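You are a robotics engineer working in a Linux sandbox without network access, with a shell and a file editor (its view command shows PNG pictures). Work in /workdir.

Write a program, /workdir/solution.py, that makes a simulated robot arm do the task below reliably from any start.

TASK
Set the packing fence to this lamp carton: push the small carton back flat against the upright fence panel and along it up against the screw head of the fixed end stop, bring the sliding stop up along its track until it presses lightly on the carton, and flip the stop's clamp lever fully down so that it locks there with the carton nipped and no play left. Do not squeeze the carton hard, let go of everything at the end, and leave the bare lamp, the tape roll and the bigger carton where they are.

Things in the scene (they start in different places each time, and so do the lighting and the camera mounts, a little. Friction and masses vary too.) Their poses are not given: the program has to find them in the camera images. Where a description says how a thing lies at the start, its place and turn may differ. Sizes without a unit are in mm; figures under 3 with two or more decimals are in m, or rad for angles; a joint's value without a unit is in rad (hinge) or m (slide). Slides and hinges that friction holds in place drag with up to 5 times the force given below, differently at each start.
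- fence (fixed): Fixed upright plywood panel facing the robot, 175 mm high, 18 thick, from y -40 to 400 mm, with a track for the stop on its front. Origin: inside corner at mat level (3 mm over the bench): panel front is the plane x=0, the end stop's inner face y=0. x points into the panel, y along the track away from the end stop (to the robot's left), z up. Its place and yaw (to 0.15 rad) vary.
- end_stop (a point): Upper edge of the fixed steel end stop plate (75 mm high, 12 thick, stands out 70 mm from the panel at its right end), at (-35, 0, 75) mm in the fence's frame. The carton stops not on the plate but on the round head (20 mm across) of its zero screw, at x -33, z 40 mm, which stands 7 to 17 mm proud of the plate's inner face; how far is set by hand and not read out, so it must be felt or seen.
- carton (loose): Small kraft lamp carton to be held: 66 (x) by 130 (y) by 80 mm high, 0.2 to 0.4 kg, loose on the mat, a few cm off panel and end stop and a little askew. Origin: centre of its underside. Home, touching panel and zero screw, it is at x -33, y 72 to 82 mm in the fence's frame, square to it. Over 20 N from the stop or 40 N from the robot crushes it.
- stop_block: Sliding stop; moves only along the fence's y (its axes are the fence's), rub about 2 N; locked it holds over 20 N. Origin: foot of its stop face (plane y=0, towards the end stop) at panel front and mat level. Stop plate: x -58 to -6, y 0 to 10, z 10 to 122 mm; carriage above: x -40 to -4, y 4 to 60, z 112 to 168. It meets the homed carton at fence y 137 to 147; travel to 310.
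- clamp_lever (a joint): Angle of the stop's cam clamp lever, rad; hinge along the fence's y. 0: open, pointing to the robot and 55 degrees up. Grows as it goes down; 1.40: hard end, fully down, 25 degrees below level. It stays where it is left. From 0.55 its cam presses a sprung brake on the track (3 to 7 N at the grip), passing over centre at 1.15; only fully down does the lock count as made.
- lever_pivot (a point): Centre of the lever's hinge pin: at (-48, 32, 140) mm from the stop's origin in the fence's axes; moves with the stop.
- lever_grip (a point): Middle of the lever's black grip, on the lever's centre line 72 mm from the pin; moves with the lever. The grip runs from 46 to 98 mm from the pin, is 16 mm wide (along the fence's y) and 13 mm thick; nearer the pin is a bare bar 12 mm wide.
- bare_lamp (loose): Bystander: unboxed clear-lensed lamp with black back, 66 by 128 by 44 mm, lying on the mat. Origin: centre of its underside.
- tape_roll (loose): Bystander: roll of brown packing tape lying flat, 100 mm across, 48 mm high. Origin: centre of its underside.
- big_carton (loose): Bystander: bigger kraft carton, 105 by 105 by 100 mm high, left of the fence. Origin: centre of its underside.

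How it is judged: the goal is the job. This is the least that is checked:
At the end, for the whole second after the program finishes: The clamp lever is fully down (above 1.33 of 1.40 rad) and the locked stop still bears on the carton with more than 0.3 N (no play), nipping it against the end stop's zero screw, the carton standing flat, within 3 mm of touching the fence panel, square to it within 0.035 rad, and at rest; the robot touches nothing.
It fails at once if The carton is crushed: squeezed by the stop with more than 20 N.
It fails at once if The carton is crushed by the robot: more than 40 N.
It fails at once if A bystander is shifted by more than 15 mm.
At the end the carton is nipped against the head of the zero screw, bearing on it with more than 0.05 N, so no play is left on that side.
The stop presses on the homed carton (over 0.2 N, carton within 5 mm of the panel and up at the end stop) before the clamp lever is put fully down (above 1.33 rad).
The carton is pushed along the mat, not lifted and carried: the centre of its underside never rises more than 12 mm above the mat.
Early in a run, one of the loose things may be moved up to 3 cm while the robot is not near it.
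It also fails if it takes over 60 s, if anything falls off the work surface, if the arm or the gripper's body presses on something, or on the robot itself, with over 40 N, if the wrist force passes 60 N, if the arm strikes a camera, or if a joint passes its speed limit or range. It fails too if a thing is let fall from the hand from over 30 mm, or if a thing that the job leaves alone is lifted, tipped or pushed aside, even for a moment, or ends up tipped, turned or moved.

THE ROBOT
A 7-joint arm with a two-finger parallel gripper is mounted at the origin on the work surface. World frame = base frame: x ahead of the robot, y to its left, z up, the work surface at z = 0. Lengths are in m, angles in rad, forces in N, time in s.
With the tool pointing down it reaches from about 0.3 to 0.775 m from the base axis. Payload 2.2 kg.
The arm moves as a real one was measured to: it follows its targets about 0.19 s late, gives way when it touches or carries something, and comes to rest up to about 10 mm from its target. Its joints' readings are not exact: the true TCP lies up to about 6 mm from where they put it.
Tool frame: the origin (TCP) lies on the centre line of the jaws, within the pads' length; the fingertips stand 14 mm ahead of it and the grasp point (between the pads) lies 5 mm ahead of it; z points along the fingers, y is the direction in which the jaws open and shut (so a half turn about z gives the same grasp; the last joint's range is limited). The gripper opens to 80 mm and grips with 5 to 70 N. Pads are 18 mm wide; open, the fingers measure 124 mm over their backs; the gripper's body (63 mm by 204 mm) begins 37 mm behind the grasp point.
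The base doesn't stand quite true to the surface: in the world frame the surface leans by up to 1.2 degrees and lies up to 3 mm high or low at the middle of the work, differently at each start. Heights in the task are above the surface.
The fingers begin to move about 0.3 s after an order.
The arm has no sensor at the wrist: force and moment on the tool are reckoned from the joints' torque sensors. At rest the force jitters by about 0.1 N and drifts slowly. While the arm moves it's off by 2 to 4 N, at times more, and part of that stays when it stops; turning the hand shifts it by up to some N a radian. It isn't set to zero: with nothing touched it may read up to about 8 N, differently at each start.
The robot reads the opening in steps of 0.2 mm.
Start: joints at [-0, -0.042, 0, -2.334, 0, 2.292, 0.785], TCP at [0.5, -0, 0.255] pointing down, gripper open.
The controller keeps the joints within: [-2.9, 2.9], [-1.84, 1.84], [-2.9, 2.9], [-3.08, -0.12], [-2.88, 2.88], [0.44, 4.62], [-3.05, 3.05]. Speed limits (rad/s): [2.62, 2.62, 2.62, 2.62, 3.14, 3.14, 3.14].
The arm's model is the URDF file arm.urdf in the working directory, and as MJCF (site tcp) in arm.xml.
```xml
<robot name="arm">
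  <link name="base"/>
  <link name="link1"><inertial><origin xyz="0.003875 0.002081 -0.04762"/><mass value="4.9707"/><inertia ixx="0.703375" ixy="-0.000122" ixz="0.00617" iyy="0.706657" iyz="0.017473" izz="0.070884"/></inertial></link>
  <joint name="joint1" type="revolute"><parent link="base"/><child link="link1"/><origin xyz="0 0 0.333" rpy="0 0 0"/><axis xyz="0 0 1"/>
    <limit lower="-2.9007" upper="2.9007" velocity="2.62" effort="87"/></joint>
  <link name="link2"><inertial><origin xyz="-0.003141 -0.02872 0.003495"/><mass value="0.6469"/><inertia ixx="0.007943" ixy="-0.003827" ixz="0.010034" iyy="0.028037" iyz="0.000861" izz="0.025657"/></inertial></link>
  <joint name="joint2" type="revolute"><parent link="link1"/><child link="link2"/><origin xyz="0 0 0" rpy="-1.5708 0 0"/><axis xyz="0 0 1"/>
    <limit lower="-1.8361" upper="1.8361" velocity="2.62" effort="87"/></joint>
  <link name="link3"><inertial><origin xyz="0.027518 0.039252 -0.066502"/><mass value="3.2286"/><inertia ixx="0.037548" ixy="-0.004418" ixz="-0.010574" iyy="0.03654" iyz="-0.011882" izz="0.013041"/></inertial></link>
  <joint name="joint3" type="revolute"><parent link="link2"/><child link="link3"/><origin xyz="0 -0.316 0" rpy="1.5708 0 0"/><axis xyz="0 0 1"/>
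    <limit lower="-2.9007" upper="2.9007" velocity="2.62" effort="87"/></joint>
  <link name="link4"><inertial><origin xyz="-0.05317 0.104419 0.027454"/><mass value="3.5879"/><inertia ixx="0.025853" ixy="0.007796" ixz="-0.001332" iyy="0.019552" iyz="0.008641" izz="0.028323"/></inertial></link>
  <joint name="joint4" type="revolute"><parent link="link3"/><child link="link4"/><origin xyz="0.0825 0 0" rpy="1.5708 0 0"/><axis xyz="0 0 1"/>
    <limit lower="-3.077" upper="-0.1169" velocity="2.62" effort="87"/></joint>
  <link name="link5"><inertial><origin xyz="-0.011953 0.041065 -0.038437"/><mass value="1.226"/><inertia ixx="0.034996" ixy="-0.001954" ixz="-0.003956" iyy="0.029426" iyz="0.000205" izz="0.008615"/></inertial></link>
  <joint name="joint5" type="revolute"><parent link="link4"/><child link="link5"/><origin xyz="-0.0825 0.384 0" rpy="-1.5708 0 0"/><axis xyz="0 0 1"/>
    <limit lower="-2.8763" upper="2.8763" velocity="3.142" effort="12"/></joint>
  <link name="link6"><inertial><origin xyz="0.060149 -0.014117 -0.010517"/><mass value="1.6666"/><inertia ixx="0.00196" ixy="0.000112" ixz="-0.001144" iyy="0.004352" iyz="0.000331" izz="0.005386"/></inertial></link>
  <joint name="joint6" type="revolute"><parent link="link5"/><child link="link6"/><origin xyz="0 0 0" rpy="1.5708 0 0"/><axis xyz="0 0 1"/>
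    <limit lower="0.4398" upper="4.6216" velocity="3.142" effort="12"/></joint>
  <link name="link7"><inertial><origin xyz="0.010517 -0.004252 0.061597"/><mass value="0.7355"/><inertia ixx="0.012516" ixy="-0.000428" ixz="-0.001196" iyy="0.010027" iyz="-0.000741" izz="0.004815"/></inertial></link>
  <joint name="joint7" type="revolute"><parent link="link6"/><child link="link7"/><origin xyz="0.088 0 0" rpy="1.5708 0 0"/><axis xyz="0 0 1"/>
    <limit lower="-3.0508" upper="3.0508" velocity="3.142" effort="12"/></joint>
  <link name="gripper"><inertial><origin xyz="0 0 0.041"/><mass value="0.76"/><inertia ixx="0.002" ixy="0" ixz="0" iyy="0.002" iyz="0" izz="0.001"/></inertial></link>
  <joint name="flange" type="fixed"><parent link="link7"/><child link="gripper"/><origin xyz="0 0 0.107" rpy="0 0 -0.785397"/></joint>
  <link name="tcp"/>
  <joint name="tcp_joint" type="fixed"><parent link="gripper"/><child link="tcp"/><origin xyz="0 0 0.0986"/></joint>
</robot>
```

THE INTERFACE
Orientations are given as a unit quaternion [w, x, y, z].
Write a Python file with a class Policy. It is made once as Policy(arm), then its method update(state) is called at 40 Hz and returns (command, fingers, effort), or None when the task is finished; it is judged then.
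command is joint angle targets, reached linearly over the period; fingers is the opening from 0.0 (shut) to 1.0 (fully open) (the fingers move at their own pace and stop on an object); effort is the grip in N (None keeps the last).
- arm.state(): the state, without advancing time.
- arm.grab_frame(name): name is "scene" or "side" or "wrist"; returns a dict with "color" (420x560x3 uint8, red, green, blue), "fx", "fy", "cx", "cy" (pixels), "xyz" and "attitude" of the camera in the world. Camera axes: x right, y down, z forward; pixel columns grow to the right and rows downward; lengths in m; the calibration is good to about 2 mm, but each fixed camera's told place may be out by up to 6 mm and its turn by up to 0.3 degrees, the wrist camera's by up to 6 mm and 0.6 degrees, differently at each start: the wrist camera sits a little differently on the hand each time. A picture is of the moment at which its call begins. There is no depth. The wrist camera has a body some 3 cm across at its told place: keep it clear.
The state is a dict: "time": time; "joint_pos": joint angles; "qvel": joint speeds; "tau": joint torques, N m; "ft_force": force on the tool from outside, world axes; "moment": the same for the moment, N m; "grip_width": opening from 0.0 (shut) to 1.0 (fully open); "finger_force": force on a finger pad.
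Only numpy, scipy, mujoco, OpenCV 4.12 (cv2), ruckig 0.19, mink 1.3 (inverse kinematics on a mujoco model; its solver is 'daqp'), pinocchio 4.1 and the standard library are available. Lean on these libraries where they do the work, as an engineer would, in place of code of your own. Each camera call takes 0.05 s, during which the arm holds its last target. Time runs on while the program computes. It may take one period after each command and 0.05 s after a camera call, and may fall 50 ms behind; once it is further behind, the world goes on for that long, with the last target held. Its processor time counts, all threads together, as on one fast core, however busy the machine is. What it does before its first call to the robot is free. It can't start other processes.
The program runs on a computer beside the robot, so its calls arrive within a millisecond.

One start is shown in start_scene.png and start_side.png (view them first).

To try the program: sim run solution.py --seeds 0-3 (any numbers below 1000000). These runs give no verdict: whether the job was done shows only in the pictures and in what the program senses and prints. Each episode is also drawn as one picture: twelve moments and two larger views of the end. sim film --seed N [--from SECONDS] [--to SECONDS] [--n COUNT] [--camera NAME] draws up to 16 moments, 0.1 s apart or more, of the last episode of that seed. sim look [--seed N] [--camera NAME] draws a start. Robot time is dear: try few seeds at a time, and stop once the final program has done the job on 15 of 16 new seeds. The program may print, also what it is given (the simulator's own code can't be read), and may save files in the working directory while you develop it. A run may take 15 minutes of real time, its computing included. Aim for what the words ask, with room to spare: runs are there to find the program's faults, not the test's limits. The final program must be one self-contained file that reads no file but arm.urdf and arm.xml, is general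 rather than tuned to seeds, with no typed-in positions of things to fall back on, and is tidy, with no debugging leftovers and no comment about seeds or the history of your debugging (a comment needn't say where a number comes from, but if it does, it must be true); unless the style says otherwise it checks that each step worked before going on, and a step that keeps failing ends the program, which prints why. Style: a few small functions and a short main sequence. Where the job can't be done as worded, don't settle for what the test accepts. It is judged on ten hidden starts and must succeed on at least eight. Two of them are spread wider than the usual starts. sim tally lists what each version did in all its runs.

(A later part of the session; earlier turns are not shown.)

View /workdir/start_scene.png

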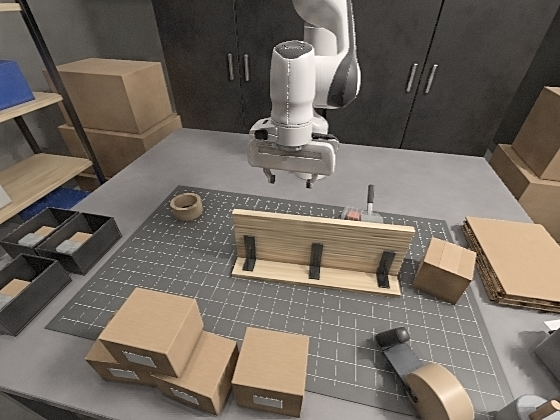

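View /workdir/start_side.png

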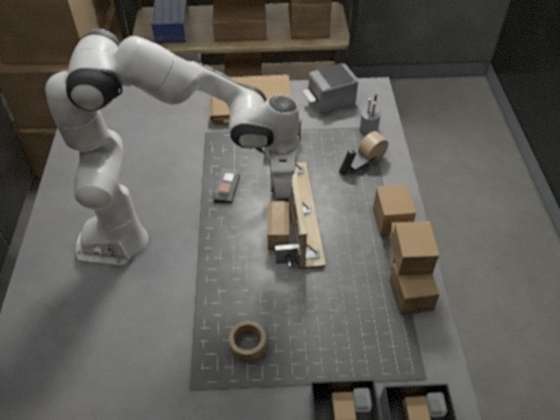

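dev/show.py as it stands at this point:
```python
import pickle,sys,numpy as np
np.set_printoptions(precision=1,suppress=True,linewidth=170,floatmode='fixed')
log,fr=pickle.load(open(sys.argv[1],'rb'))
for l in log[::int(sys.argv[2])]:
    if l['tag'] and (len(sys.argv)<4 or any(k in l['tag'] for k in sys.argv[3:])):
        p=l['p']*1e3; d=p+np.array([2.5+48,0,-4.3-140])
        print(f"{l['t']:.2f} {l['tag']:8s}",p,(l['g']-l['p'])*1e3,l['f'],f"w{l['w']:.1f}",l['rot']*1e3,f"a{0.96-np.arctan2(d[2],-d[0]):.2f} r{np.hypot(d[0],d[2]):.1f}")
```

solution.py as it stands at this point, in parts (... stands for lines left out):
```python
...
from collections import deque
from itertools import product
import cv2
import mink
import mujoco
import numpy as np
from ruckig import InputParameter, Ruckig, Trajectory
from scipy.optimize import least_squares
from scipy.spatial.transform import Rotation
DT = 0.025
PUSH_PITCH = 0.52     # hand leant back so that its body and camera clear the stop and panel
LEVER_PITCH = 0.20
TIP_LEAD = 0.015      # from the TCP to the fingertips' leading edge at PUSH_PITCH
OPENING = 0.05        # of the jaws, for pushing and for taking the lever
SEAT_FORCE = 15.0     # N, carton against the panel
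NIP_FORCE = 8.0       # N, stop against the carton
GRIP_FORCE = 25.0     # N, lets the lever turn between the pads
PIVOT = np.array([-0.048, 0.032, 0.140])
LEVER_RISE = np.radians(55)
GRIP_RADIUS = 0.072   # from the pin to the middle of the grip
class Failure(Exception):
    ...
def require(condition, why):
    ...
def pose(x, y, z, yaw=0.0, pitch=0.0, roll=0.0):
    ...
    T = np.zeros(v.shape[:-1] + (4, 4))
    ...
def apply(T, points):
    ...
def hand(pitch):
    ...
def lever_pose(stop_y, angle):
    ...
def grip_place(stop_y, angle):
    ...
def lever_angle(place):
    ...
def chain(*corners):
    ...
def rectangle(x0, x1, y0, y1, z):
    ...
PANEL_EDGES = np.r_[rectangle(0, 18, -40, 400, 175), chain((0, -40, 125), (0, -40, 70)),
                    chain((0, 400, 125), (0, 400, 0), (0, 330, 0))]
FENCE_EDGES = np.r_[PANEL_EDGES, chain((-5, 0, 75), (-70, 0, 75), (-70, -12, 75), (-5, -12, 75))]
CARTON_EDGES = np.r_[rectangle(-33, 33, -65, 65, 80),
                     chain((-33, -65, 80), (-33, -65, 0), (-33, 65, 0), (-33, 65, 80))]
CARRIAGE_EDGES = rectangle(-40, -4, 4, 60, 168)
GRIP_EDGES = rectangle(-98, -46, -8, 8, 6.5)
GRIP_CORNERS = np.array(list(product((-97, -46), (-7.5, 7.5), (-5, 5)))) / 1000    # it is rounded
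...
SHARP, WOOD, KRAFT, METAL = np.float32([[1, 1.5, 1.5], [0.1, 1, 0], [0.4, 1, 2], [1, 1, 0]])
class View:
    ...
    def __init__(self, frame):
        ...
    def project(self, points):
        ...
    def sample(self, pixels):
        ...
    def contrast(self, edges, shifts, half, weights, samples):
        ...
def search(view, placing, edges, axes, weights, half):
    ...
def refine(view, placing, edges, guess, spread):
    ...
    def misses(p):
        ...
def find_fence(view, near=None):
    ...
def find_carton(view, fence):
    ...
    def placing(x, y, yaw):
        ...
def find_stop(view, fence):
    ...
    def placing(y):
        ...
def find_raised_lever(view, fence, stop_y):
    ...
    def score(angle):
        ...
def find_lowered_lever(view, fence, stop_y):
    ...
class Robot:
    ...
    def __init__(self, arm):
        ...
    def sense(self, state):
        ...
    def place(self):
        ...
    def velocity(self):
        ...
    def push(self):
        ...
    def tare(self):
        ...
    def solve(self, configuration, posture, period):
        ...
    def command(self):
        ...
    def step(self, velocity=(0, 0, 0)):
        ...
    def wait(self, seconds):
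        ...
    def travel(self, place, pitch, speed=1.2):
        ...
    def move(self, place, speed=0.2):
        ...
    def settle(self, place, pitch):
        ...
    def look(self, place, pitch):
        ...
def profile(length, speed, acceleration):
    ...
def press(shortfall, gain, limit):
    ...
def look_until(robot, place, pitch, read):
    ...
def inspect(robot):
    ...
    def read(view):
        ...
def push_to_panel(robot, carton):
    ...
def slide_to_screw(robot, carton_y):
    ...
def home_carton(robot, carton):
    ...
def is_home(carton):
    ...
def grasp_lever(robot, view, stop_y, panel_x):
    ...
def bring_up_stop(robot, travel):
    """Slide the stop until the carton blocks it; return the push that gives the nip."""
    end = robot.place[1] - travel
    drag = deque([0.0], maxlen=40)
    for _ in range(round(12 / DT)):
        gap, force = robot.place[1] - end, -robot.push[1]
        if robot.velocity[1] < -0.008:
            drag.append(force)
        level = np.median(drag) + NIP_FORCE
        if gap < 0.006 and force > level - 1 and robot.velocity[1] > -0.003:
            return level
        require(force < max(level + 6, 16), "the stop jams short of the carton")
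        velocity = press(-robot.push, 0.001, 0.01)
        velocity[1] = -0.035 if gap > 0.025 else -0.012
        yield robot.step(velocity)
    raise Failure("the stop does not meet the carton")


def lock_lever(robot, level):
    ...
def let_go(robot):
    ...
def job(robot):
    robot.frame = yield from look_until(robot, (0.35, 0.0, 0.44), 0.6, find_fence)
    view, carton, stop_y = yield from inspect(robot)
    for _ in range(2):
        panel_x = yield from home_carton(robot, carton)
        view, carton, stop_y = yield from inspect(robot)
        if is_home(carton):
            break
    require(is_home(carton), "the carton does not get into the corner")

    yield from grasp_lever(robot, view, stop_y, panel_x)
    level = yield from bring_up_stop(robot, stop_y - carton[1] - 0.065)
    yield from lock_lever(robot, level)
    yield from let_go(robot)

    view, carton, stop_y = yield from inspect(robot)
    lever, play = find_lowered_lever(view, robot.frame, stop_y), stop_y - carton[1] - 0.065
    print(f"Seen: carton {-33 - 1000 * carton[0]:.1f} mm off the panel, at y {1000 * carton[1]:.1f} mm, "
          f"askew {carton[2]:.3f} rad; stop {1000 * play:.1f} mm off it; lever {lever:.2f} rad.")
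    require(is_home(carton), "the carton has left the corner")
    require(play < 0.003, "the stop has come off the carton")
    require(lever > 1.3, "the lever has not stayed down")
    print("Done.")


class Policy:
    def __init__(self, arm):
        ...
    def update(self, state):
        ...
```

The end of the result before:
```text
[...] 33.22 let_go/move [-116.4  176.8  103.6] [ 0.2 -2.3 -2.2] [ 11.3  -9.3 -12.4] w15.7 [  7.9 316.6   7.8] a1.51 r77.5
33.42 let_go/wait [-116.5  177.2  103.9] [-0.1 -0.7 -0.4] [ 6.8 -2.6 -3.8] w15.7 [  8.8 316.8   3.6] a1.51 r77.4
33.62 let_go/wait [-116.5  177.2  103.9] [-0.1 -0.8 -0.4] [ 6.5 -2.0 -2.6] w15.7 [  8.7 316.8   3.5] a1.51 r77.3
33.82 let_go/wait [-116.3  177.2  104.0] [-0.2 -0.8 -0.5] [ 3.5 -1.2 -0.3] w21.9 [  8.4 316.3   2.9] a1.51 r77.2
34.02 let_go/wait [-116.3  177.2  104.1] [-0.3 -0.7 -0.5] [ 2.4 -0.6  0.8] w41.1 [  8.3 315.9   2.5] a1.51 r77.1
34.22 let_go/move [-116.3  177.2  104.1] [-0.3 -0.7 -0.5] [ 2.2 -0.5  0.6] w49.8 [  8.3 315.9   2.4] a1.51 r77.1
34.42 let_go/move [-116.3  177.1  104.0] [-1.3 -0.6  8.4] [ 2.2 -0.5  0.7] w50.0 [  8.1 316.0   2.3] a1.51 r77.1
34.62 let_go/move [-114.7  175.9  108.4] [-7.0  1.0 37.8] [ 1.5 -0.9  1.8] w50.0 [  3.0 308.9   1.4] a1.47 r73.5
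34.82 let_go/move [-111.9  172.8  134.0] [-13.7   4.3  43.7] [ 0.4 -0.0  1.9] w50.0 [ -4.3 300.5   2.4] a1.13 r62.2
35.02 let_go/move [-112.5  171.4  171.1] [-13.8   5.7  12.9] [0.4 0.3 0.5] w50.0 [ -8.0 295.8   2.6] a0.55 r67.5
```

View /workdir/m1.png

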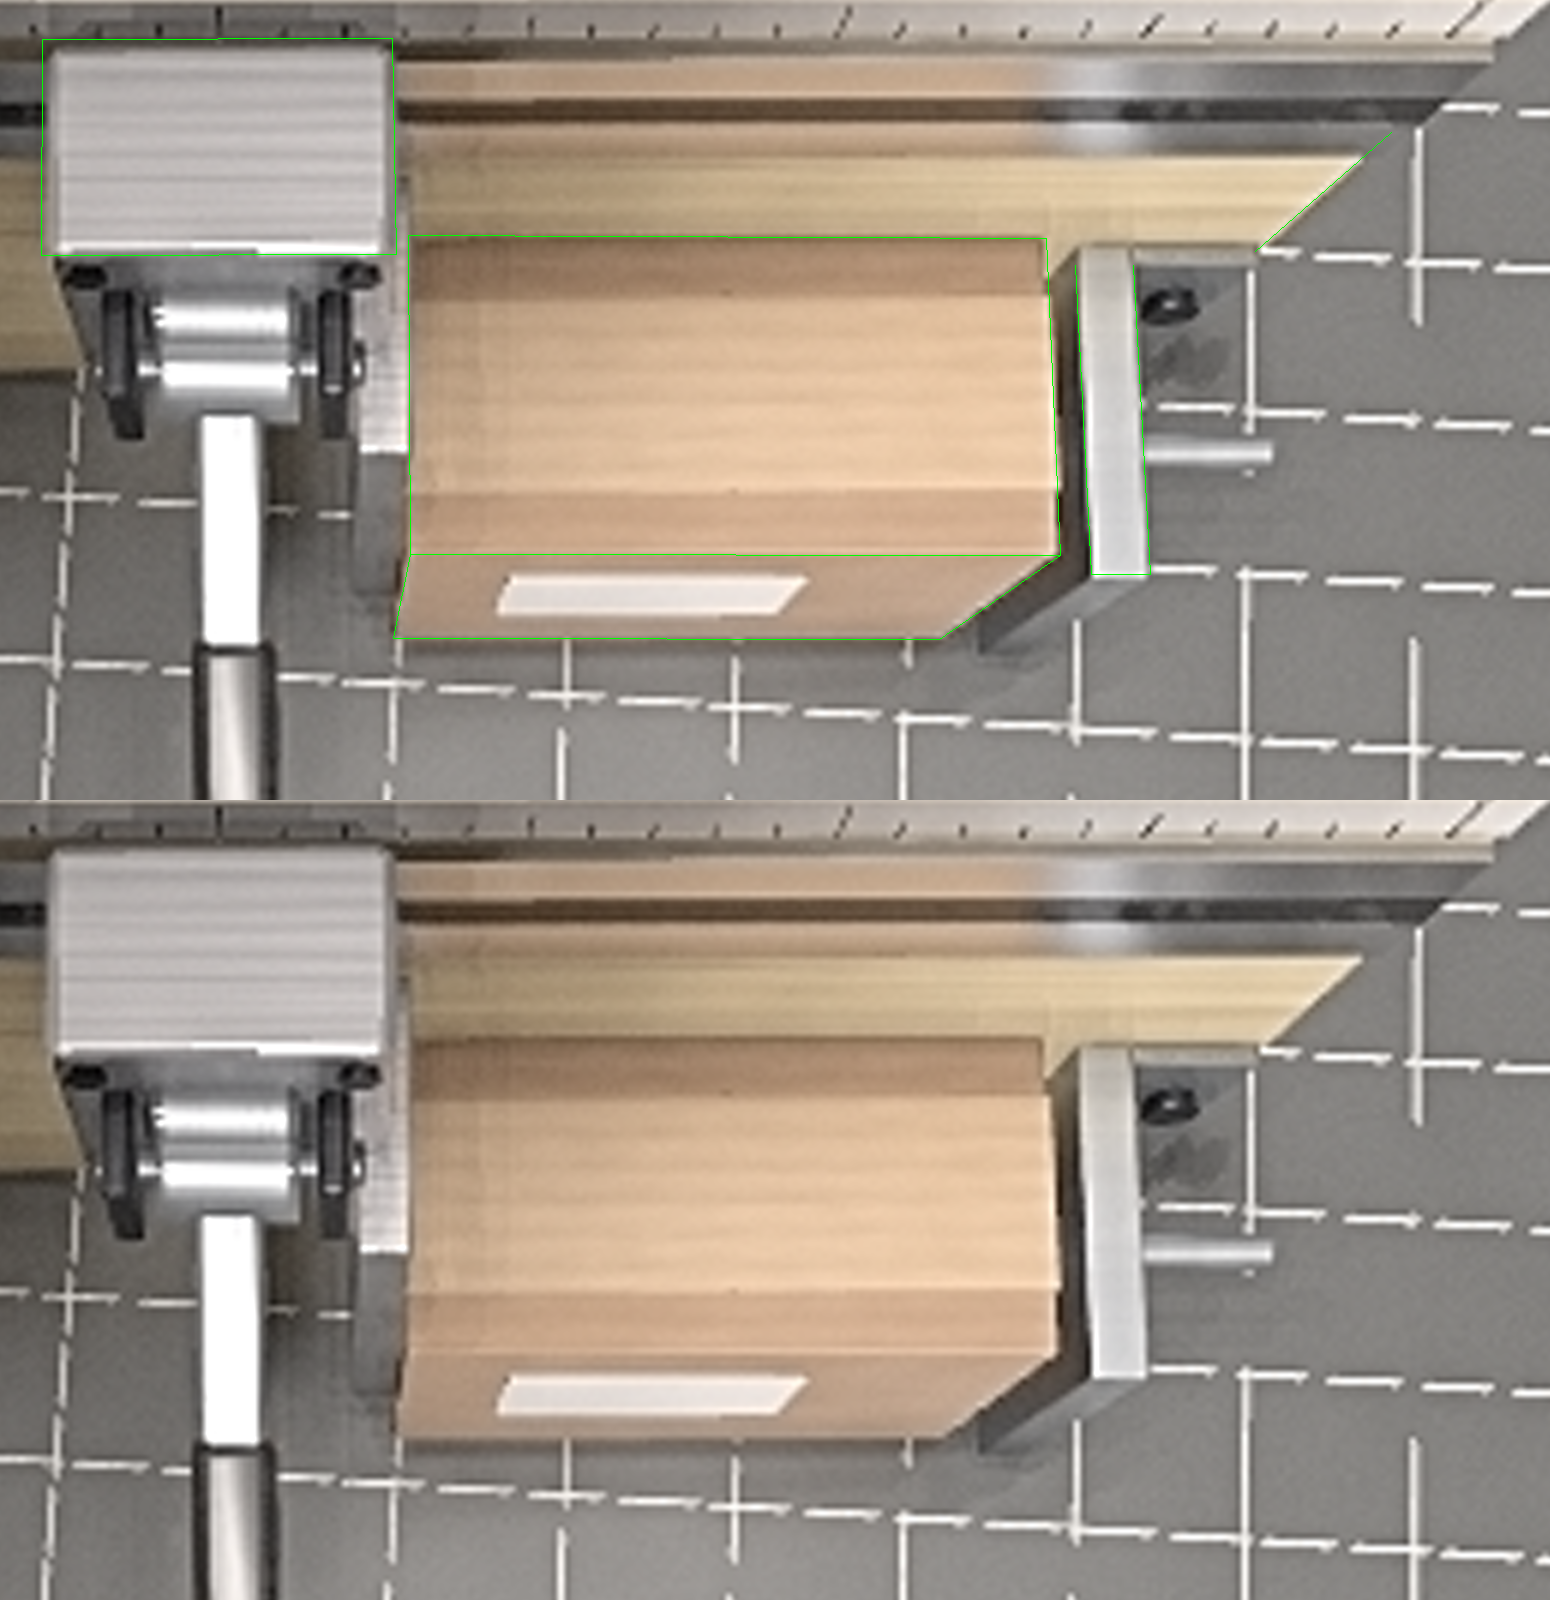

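```bash
cd /workdir; sim run solution.py --seeds 108-115; sim tally; python3 - <<'EOF'
import cv2,glob,numpy as np
I=[cv2.imread(sorted(glob.glob(f'pics/film_*_{s}.png'))[-1]) for s in range(100,116)]
cv2.imwrite('m1.png',np.vstack([np.hstack([cv2.resize(i[675:1010,:600],(480,268),interpolation=cv2.INTER_AREA) for i in I[k:k+4]]) for k in range(0,16,4)]))
cv2.imwrite('m2.png',np.vstack([np.hstack([np.hstack([i[50:190,40:290],i[500:640,940:1190]]) for i in I[k:k+4]]) for k in range(0,16,4)]))
EOF
```

View /workdir/m1.png

View /workdir/m2.png

```text
seed 108: ran (40.48 s, 0.86 s of it while the program computed)
  peaks (forces smoothed over 0.04 s; joint_speed as a share of its limit): {'wrist_N': 22.91, 'joint_speed': 0.47}
  printed:
    Seen: carton -0.5 mm off the panel, at y 72.7 mm, askew -0.000 rad; stop 2.4 mm off it; lever 1.42 rad.
    Done.
seed 109: ran (30.15 s, 0.75 s of it while the program computed)
  peaks (forces smoothed over 0.04 s; joint_speed as a share of its limit): {'wrist_N': 25.7, 'joint_speed': 0.47}
  printed:
    Stopped: the stop jams short of the carton
seed 110: ran (38.94 s, 0.82 s of it while the program computed)
  peaks (forces smoothed over 0.04 s; joint_speed as a share of its limit): {'wrist_N': 22.4, 'joint_speed': 0.47}
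  printed:
    Seen: carton -0.8 mm off the panel, at y 80.5 mm, askew -0.005 rad; stop 0.7 mm off it; lever 1.44 rad.
    Done.
seed 111: ran (39.83 s, 0.85 s of it while the program computed)
  peaks (forces smoothed over 0.04 s; joint_speed as a share of its limit): {'wrist_N': 23.02, 'joint_speed': 0.47}
  printed:
    Seen: carton -0.0 mm off the panel, at y 73.0 mm, askew -0.004 rad; stop 1.9 mm off it; lever 1.45 rad.
    Done.
seed 112: ran (30.97 s, 0.72 s of it while the program computed)
  peaks (forces smoothed over 0.04 s; joint_speed as a share of its limit): {'wrist_N': 24.93, 'joint_speed': 0.47}
  printed:
    Stopped: the stop jams short of the carton
seed 113: ran (39.17 s, 0.82 s of it while the program computed)
  peaks (forces smoothed over 0.04 s; joint_speed as a share of its limit): {'wrist_N': 22.91, 'joint_speed': 0.48}
  printed:
    Seen: carton 0.5 mm off the panel, at y 82.3 mm, askew -0.003 rad; stop 0.1 mm off it; lever 1.52 rad.
    Done.
seed 114: ran (38.76 s, 0.83 s of it while the program computed)
  peaks (forces smoothed over 0.04 s; joint_speed as a share of its limit): {'wrist_N': 22.47, 'joint_speed': 0.5}
  printed:
    Seen: carton 0.1 mm off the panel, at y 80.0 mm, askew -0.013 rad; stop 2.8 mm off it; lever 1.41 rad.
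    Done.
seed 115: ran (37.91 s, 0.81 s of it while the program computed)
  peaks (forces smoothed over 0.04 s; joint_speed as a share of its limit): {'wrist_N': 23.15, 'joint_speed': 0.47}
  printed:
    Seen: carton 0.4 mm off the panel, at y 73.6 mm, askew -0.009 rad; stop 0.5 mm off it; lever 1.38 rad.
    Done.
seed 108 drawn, picture: /workdir/pics/film_37_108.png
seed 109 drawn, picture: /workdir/pics/film_37_109.png
seed 110 drawn, picture: /workdir/pics/film_37_110.png
seed 111 drawn, picture: /workdir/pics/film_37_111.png
seed 112 drawn, picture: /workdir/pics/film_37_112.png
seed 113 drawn, picture: /workdir/pics/film_37_113.png
seed 114 drawn, picture: /workdir/pics/film_37_114.png
seed 115 drawn, picture: /workdir/pics/film_37_115.png
8 run
version 1, dev/ex1.py: 2 runs, on seeds 0-1; peak wrist force 1 N, highest fall 0 mm, largest shift of a thing to be left alone 0 mm
version 2, dev/ex2.py: 8 runs, on seeds 2-9; peak wrist force 1 N, highest fall 0 mm, largest shift of a thing to be left alone 0 mm
version 3, dev/try.py: 1 runs, on seeds 0; peak wrist force 31 N, highest fall 0 mm, largest shift of a thing to be left alone 0 mm
version 4, dev/try.py: 4 runs, on seeds 1-4; peak wrist force 32 N, highest fall 0 mm, largest shift of a thing to be left alone 0 mm
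version 5, dev/try_probe.py: 1 runs, on seeds 1; peak wrist force 24 N, highest fall 0 mm, largest shift of a thing to be left alone 0 mm
version 6, dev/try.py: 4 runs, on seeds 5-8; peak wrist force 26 N, highest fall 0 mm, largest shift of a thing to be left alone 0 mm
version 7, solution.py as it stands: 16 runs, on seeds 100-115; peak wrist force 26 N, highest fall 0 mm, largest shift of a thing to be left alone 0 mm
version 8, dev/try.py: 1 runs, on seeds 107; peak wrist force 22 N, highest fall 0 mm, largest shift of a thing to be left alone 0 mm
```

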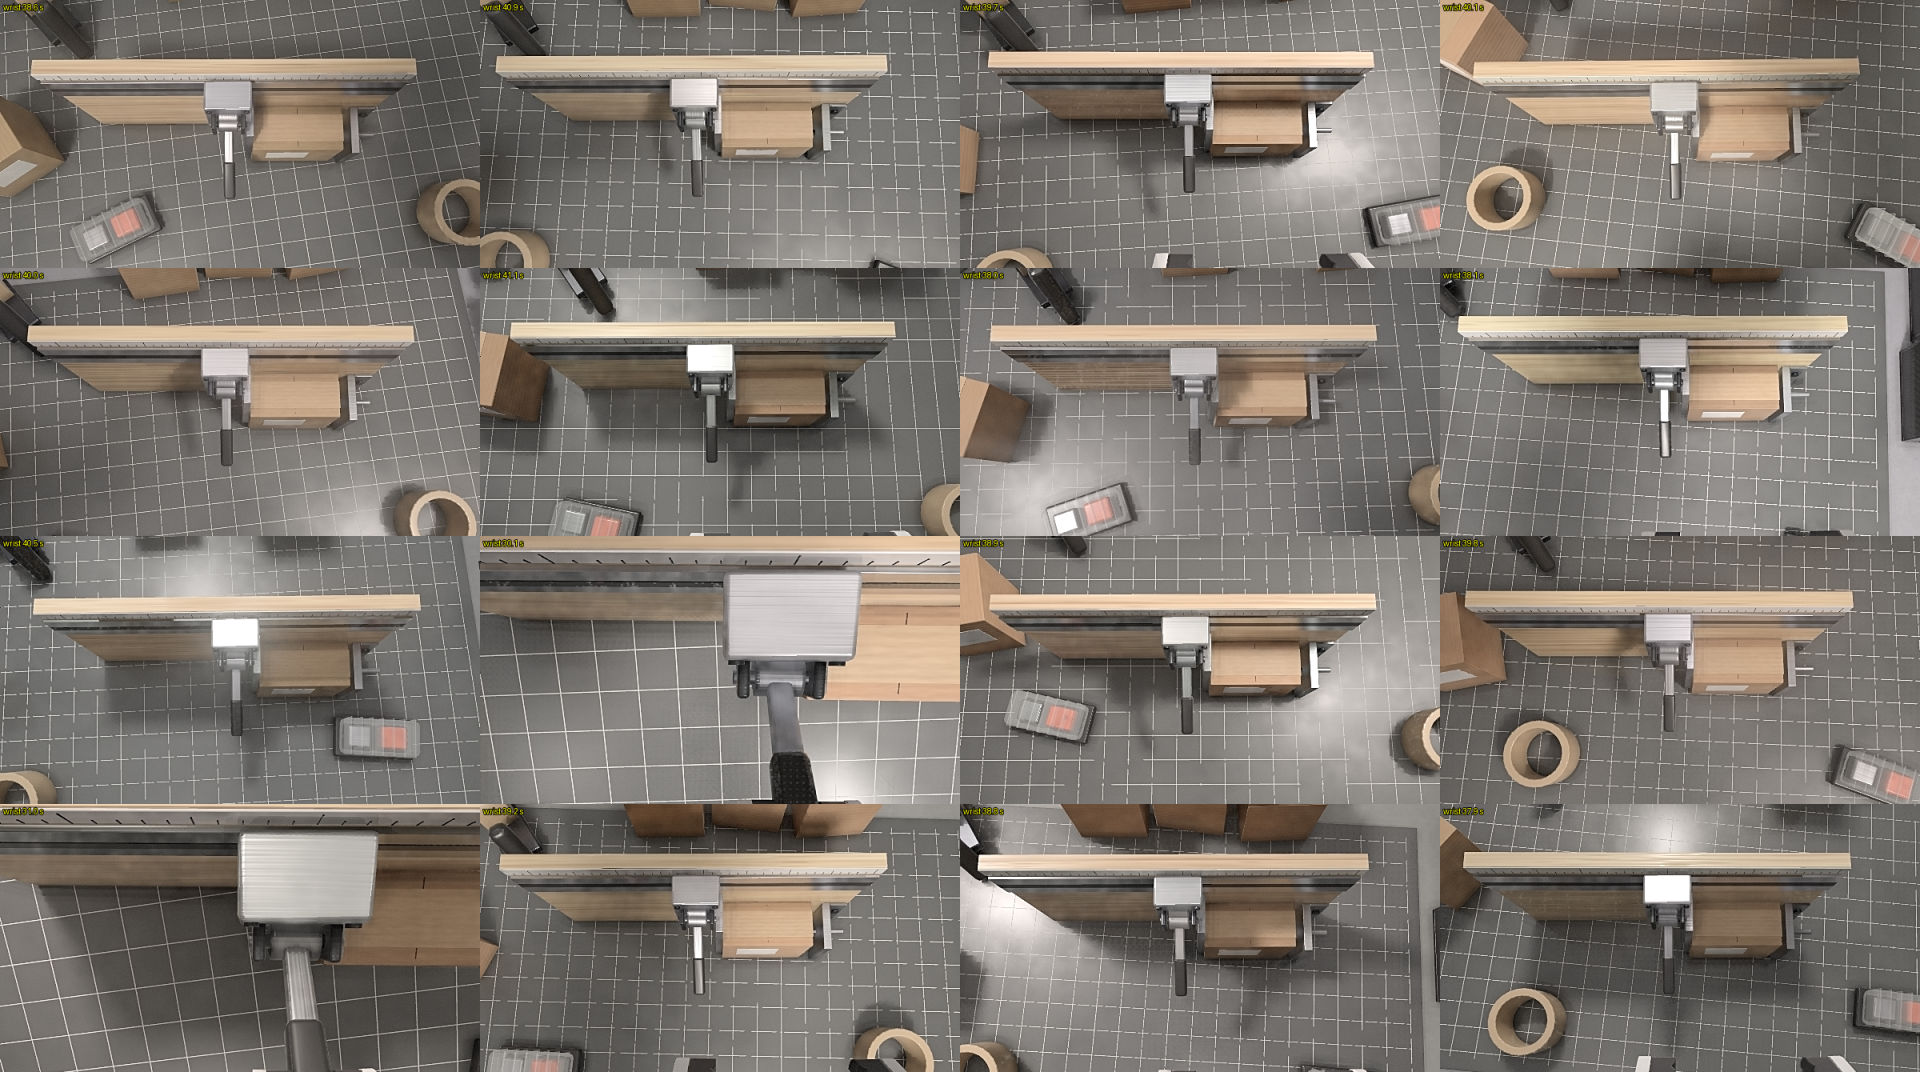

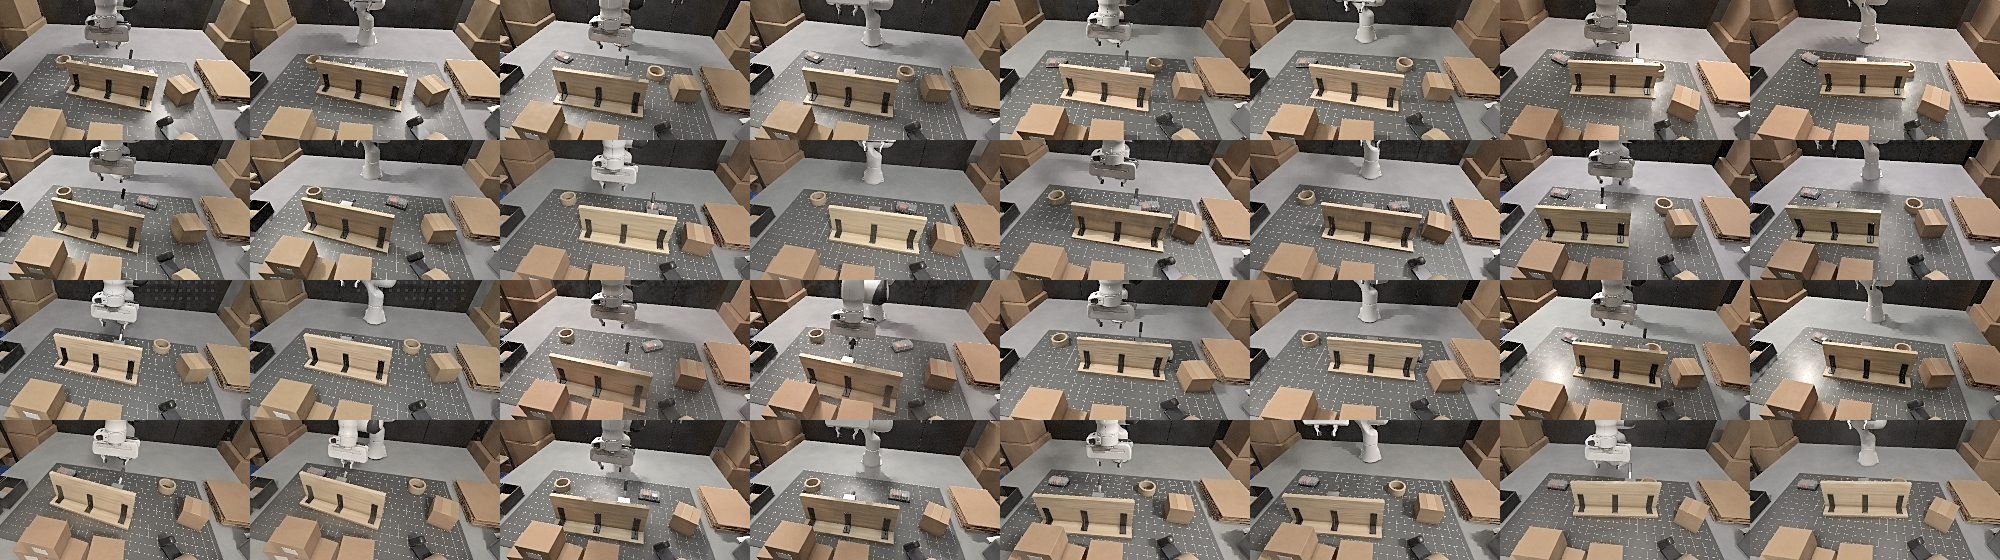

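```bash
cd /workdir; sed -i 's/if gap < 0.006 and force/if gap < 0.018 and force/; s/-0.035 if gap > 0.025/-0.035 if gap > 0.03/; s/require(play < 0.003/require(play < 0.004/' solution.py; cat solution.py dev/tail.py > dev/try.py; sim run dev/try.py --seeds 109;  python3 dev/show.py $(ls -t data/run_*|head -1) 8 grasp_lever/wait bring; sim run dev/try.py --seeds 112; python3 dev/show.py $(ls -t data/run_*|head -1) 8 grasp_lever/wait bring
```

```text
seed 109: ran (39.4 s, 0.9 s of it while the program computed)
  peaks (forces smoothed over 0.04 s; joint_speed as a share of its limit): {'wrist_N': 25.7, 'joint_speed': 0.47}
  printed:
      fit [ 0.6874 -0.2193  0.0197 -0.0228 -0.0151 -0.0144] 0.89
      fit [ 0.6866 -0.2213  0.0143 -0.0235 -0.01   -0.0127] 0.93
      fit [-0.0564  0.1113  0.1225] 1.0
      fit [0.2568] 0.7
      fit [-0.06    0.1144  0.1324] 0.69
    push_to_panel 0.11440949502721386 place [-0.0856  0.1228  0.0505] push [12.  -3.7 -8. ] w 0.05 ang 2.161
    slide_to_screw None place [-0.0862  0.0867  0.054 ] push [ 15.9 -18.3  -0.9] w 0.0498 ang 2.142
      fit [ 0.686  -0.2205  0.0158 -0.0274 -0.0193 -0.0122] 0.95
      fit [-0.0327  0.075  -0.0105] 1.0
      fit [0.2551] 0.8
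    grasp_lever None place [-0.0971  0.2886  0.1983] push [ 0.9 -0.3 -1.5] w 0.0157 ang 0.123
    bring_up_stop 10.273054952882234 place [-0.0989  0.1844  0.1995] push [ 0.2 -9.3  0. ] w 0.0157 ang 0.13
    lock_lever None place [-0.1185  0.1844  0.1049] push [  9.  -10.1 -15.6] w 0.0157 ang 1.482
      fit [ 0.6865 -0.2204  0.0161 -0.0277 -0.0215 -0.0134] 0.98
      fit [-0.0332  0.0749 -0.0109] 1.0
      fit [0.1418] 0.6
    Seen: carton 0.2 mm off the panel, at y 74.9 mm, askew -0.011 rad; stop 1.9 mm off it; lever 1.41 rad.
    Done.
    data/run_15575414.pkl
seed 109 drawn, picture: /workdir/pics/film_38_109.png
1 run
19.75 grasp_lever/wait [-109.0  289.8  254.7] [ 1.9 -2.7  3.8] [-1.7 -1.6  0.7] w50.0 [ 12.4 306.7  15.6] a-0.12 r124.9
21.75 grasp_lever/wait [-97.7 286.4 199.2] [ 5.4 -0.1 -4.6] [ 0.2  0.3 -0.2] w50.0 [  0.1 320.7  -0.3] a0.10 r72.4
21.95 grasp_lever/wait [-97.5 286.4 198.2] [ 5.2 -0.2 -3.5] [ 0.1 -0.2 -0.1] w50.0 [ -0.2 320.3  -0.9] a0.11 r71.5
22.15 grasp_lever/wait [-97.3 286.5 198.2] [ 5.0 -0.2 -3.6] [-0.2  0.8 -0.0] w43.9 [ -0.2 320.1  -1.0] a0.10 r71.4
22.35 grasp_lever/wait [-97.2 288.1 198.3] [ 4.9 -1.9 -3.6] [ 0.1 -1.0  0.4] w24.5 [  0.2 318.9   0.4] a0.10 r71.4
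22.55 grasp_lever/wait [-97.1 288.6 198.3] [ 4.8 -2.4 -3.7] [ 0.4 -0.3 -1.0] w15.7 [  0.1 318.7   0.3] a0.10 r71.4
22.75 bring_up_stop [-97.1 288.6 198.3] [ 4.7 -6.8 -3.5] [ 1.0 -0.3 -1.5] w15.7 [  0.1 318.6   0.3] a0.10 r71.4
22.95 bring_up_stop [-97.1 288.2 198.3] [  4.4 -13.3  -3.1] [ 2.6 -1.4 -2.4] w15.7 [  0.1 318.7  -0.4] a0.10 r71.3
23.15 bring_up_stop [-96.9 285.5 198.5] [  3.0 -17.6  -2.5] [ 7.0 -1.6 -5.1] w15.7 [  0.6 318.5  -4.9] a0.10 r71.3
23.35 bring_up_stop [-97.0 279.3 198.5] [  1.9 -18.4  -1.5] [ 6.4 -2.4 -5.3] w15.7 [ -1.2 319.3  -6.6] a0.10 r71.5
23.55 bring_up_stop [-97.2 271.2 198.6] [  0.8 -17.4  -0.6] [ 6.3 -1.8 -4.0] w15.7 [ -4.3 320.2  -6.8] a0.10 r71.6
23.75 bring_up_stop [-97.4 263.4 198.6] [ -0.0 -16.5   0.2] [ 4.6 -2.1 -3.6] w15.7 [ -7.3 321.1  -7.1] a0.10 r71.8
23.95 bring_up_stop [-97.6 255.8 198.7] [ -0.8 -16.0   0.9] [ 4.0 -2.4 -3.5] w15.7 [-10.2 321.8  -7.3] a0.10 r71.9
24.15 bring_up_stop [-97.7 248.2 198.8] [ -1.4 -15.3   1.2] [ 3.4 -2.8 -2.2] w15.7 [-13.0 322.5  -7.8] a0.10 r72.1
24.35 bring_up_stop [-97.8 240.6 198.9] [ -1.9 -14.8   1.5] [ 3.5 -2.4 -1.8] w15.7 [-15.3 323.1  -8.3] a0.10 r72.2
24.55 bring_up_stop [-97.9 233.2 199.0] [ -2.2 -14.3   1.9] [ 1.1 -1.5 -2.2] w15.7 [-15.8 324.0  -8.5] a0.10 r72.4
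24.75 bring_up_stop [-98.1 225.9 199.1] [ -2.3 -14.0   2.1] [ 1.7 -1.8 -1.1] w15.7 [-16.0 324.8  -8.5] a0.10 r72.5
24.95 bring_up_stop [-98.2 218.6 199.2] [ -2.5 -13.7   2.3] [ 1.6 -2.7 -1.7] w15.7 [-16.1 325.4  -8.6] a0.10 r72.7
25.15 bring_up_stop [-98.3 211.2 199.2] [ -2.7 -13.4   2.6] [ 1.8 -2.2 -1.5] w15.7 [-16.1 326.0  -8.7] a0.11 r72.8
25.35 bring_up_stop [-98.5 203.9 199.3] [ -2.8 -13.0   2.8] [ 1.2 -2.7 -1.3] w15.7 [-16.2 326.6  -8.8] a0.11 r73.0
25.55 bring_up_stop [-98.6 197.0 199.4] [-2.9 -8.6  2.9] [ 1.0 -2.2 -0.6] w15.7 [-16.2 326.9  -8.9] a0.11 r73.1
25.75 bring_up_stop [-98.7 193.5 199.4] [-3.0 -7.5  3.2] [ 0.7 -2.8 -1.5] w15.7 [-16.2 327.0  -8.8] a0.11 r73.2
25.95 bring_up_stop [-98.8 191.7 199.4] [-3.1 -8.0  3.3] [ 0.4 -3.2 -0.5] w15.7 [-15.8 327.1  -8.5] a0.11 r73.2
26.15 bring_up_stop [-98.8 189.4 199.4] [-3.1 -8.1  3.5] [ 0.2 -1.9 -1.5] w15.7 [-15.7 327.1  -8.5] a0.11 r73.3
26.35 bring_up_stop [-98.9 186.9 199.4] [-3.0 -8.0  3.7] [-0.1 -1.7 -1.3] w15.7 [-15.6 327.2  -8.5] a0.11 r73.3
26.55 bring_up_stop [-98.9 185.2 199.5] [-3.0 -8.7  3.9] [ 0.7 -2.2 -1.0] w15.7 [-14.9 327.2  -7.8] a0.11 r73.4
26.75 bring_up_stop [-98.9 185.0 199.5] [ -3.2 -11.0   4.1] [ 1.1 -3.5 -1.0] w15.7 [-13.6 327.2  -6.9] a0.11 r73.4
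26.95 bring_up_stop [-98.9 184.9 199.5] [ -3.5 -13.2   4.2] [ 1.3 -4.9 -0.5] w15.7 [-12.2 327.2  -5.9] a0.11 r73.4
27.15 bring_up_stop [-98.9 184.8 199.5] [ -3.7 -15.5   4.3] [ 0.9 -6.0 -0.5] w15.7 [-10.8 327.2  -4.9] a0.11 r73.4
27.35 bring_up_stop [-98.9 184.6 199.5] [ -3.8 -17.8   4.3] [ 0.7 -7.1  0.3] w15.7 [ -9.4 327.2  -3.9] a0.11 r73.4
27.55 bring_up_stop [-98.9 184.5 199.5] [ -4.0 -20.1   4.3] [ 0.5 -8.3 -0.1] w15.7 [ -8.0 327.2  -2.9] a0.11 r73.4
seed 112: ran (39.68 s, 0.86 s of it while the program computed)
  peaks (forces smoothed over 0.04 s; joint_speed as a share of its limit): {'wrist_N': 24.93, 'joint_speed': 0.47}
  printed:
      fit [ 0.5702 -0.2879  0.0128 -0.1087 -0.0115 -0.0058] 0.89
      fit [ 0.5666 -0.2888  0.0097 -0.1112 -0.0208 -0.0074] 0.91
      fit [-0.0601  0.1029 -0.1281] 0.97
      fit [0.2774] 0.9
      fit [-0.0642  0.1061 -0.1358] 0.84
    push_to_panel 0.10607492975981654 place [-0.0842  0.1159  0.0503] push [12.1 -4.  -8.5] w 0.05 ang 2.174
    slide_to_screw None place [-0.0848  0.0793  0.0536] push [ 14.9 -18.1  -1.6] w 0.0498 ang 2.157
      fit [ 0.5662 -0.2894  0.0088 -0.1093 -0.0159 -0.0065] 0.91
      fit [-0.0325  0.0789 -0.0198] 1.0
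      fit [0.2779] 0.8
    grasp_lever None place [-0.0972  0.3103  0.1974] push [ 3.3 -0.5 -3.7] w 0.0157 ang 0.133
    bring_up_stop 9.176061719483332 place [-0.1018  0.1836  0.1976] push [-0.1 -8.3  0.7] w 0.0157 ang 0.176
    lock_lever None place [-0.1181  0.1845  0.1071] push [  8.4  -8.9 -16.1] w 0.0157 ang 1.46
      fit [ 0.5671 -0.2897  0.0094 -0.1108 -0.022  -0.0106] 0.98
      fit [-0.0327  0.0778 -0.0161] 0.97
      fit [0.1454] 0.9
    Seen: carton -0.3 mm off the panel, at y 77.8 mm, askew -0.016 rad; stop 2.6 mm off it; lever 0.16 rad.
    Stopped: the lever has not stayed down
    data/run_15607994.pkl
seed 112 drawn, picture: /workdir/pics/film_39_112.png
1 run
19.92 grasp_lever/wait [-118.8  305.0  265.1] [10.1  4.9 -8.0] [-1.3 -2.3  2.6] w50.0 [  6.0 319.0  12.6] a-0.10 r138.8
22.12 grasp_lever/wait [-97.3 309.9 198.4] [-0.3 -2.5 -5.4] [ 0.2  0.4 -0.3] w50.0 [ -0.8 319.6  -0.7] a0.10 r71.5
22.32 grasp_lever/wait [-97.2 309.9 197.4] [-0.4 -2.5 -4.4] [ 0.1  1.7 -0.1] w50.0 [ -0.8 320.0  -0.9] a0.11 r70.8
22.52 grasp_lever/wait [-97.2 309.9 197.4] [-0.4 -2.5 -4.4] [0.3 1.7 0.7] w36.9 [ -0.8 320.0  -1.0] a0.11 r70.7
22.72 grasp_lever/wait [-97.2 310.4 197.4] [-0.4 -3.0 -4.4] [ 1.4 -1.7 -0.4] w17.1 [ -0.7 319.6  -0.6] a0.11 r70.7
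22.92 grasp_lever/wait [-97.2 310.3 197.4] [-0.4 -2.9 -4.4] [ 3.2 -0.5 -3.6] w15.7 [ -0.2 319.6  -2.6] a0.11 r70.7
23.12 bring_up_stop [-97.3 310.2 197.4] [-1.1 -9.8 -3.6] [ 3.6 -0.2 -3.8] w15.7 [ -0.2 319.7  -2.6] a0.11 r70.7
23.32 bring_up_stop [-97.3 309.3 197.4] [ -1.8 -15.9  -2.7] [ 3.9 -1.6 -4.9] w15.7 [  0.1 319.8  -4.5] a0.11 r70.7
23.52 bring_up_stop [-97.5 304.0 197.4] [ -2.4 -17.6  -1.7] [ 3.4 -1.4 -4.3] w15.7 [ -0.9 320.3  -8.6] a0.11 r70.9
23.72 bring_up_stop [-97.7 296.3 197.4] [ -2.8 -16.9  -1.0] [ 3.5 -1.8 -3.5] w15.7 [ -4.5 320.9  -8.6] a0.12 r71.0
23.92 bring_up_stop [-98.0 288.6 197.4] [ -3.0 -16.2  -0.4] [ 2.2 -1.7 -3.4] w15.7 [ -7.8 320.7  -8.6] a0.12 r71.2
24.12 bring_up_stop [-98.2 281.1 197.4] [ -3.3 -15.7   0.1] [ 3.0 -1.9 -2.2] w15.7 [-10.5 320.7  -9.1] a0.12 r71.4
24.32 bring_up_stop [-98.5 274.0 197.4] [ -3.5 -15.6   0.6] [ 1.5 -2.0 -3.0] w15.7 [-10.7 321.1  -9.4] a0.12 r71.6
24.52 bring_up_stop [-98.7 266.9 197.4] [ -3.8 -15.5   1.1] [ 3.0 -1.8 -2.5] w15.7 [-10.5 321.7  -9.2] a0.13 r71.8
24.72 bring_up_stop [-99.0 259.7 197.4] [ -3.9 -15.3   1.4] [ 1.8 -2.1 -1.1] w15.7 [-10.2 322.2  -9.2] a0.13 r71.9
24.92 bring_up_stop [-99.2 252.6 197.5] [ -4.2 -15.2   1.5] [ 2.7 -2.5  0.1] w15.7 [-10.0 322.6  -9.1] a0.13 r72.1
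25.12 bring_up_stop [-99.5 245.5 197.5] [ -4.4 -15.1   1.5] [ 1.7 -1.1 -1.1] w15.7 [ -9.7 322.7  -9.0] a0.13 r72.3
25.32 bring_up_stop [-99.7 238.4 197.5] [ -4.5 -15.0   1.7] [ 2.0 -1.3 -0.4] w15.7 [ -9.4 323.0  -8.9] a0.14 r72.5
25.52 bring_up_stop [-100.0  231.3  197.5] [ -4.7 -14.9   1.7] [ 2.3 -2.2 -0.8] w15.7 [ -9.1 323.2  -8.8] a0.14 r72.7
25.72 bring_up_stop [-100.3  224.2  197.5] [ -4.8 -14.8   1.8] [ 1.9 -2.1  0.5] w15.7 [ -8.8 323.4  -8.7] a0.14 r72.8
25.92 bring_up_stop [-100.5  217.1  197.5] [ -4.9 -14.7   1.7] [ 1.7 -2.8 -0.5] w15.7 [ -8.5 323.5  -8.6] a0.14 r73.0
26.12 bring_up_stop [-100.8  210.1  197.5] [ -5.0 -14.7   1.9] [ 1.1 -1.1 -0.5] w15.7 [ -8.2 323.6  -8.5] a0.15 r73.2
26.32 bring_up_stop [-101.0  203.0  197.5] [ -4.9 -12.3   1.9] [ 1.3 -1.8 -0.0] w15.7 [ -7.9 323.7  -8.5] a0.15 r73.4
26.52 bring_up_stop [-101.2  197.5  197.5] [-4.8 -9.2  1.9] [-0.6 -0.3  0.7] w15.7 [ -8.0 323.5  -8.6] a0.15 r73.5
26.72 bring_up_stop [-101.3  194.8  197.6] [-4.6 -8.9  1.6] [-0.6 -1.1  1.0] w15.7 [ -7.9 323.2  -8.5] a0.15 r73.6
26.92 bring_up_stop [-101.5  192.4  197.6] [-4.2 -8.9  1.3] [-1.8 -0.0  2.4] w15.7 [ -7.7 322.8  -8.5] a0.15 r73.7
27.12 bring_up_stop [-101.6  189.9  197.6] [-3.8 -8.8  0.6] [-1.6 -1.2  3.8] w15.7 [ -7.6 322.2  -8.5] a0.15 r73.8
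27.32 bring_up_stop [-101.6  187.4  197.6] [-3.3 -8.7 -0.1] [-2.2 -1.2  3.4] w15.7 [ -7.6 321.4  -8.5] a0.15 r73.9
27.52 bring_up_stop [-101.7  185.0  197.6] [-2.8 -8.7 -0.7] [-1.8 -2.5  3.1] w15.7 [ -7.5 321.0  -8.4] a0.15 r73.9
27.72 bring_up_stop [-101.8  184.2  197.6] [ -2.6 -10.4  -1.2] [ 0.1 -3.8  1.6] w15.7 [ -6.6 320.7  -7.4] a0.16 r73.9
27.92 bring_up_stop [-101.8  184.1  197.6] [ -2.7 -12.6  -1.4] [ 0.1 -4.6  1.2] w15.7 [ -5.4 320.5  -6.3] a0.16 r73.9
28.12 bring_up_stop [-101.8  184.0  197.6] [ -2.7 -14.9  -1.6] [ 0.2 -5.5  0.9] w15.7 [ -4.2 320.4  -5.3] a0.16 r74.0
28.32 bring_up_stop [-101.8  183.9  197.6] [ -2.7 -17.2  -1.8] [ 0.0 -6.1  0.8] w15.7 [ -3.0 320.2  -4.3] a0.16 r74.0
28.52 bring_up_stop [-101.8  183.7  197.6] [ -2.7 -19.4  -1.9] [-0.1 -7.2  0.8] w15.7 [ -1.9 320.1  -3.2] a0.16 r74.0
```

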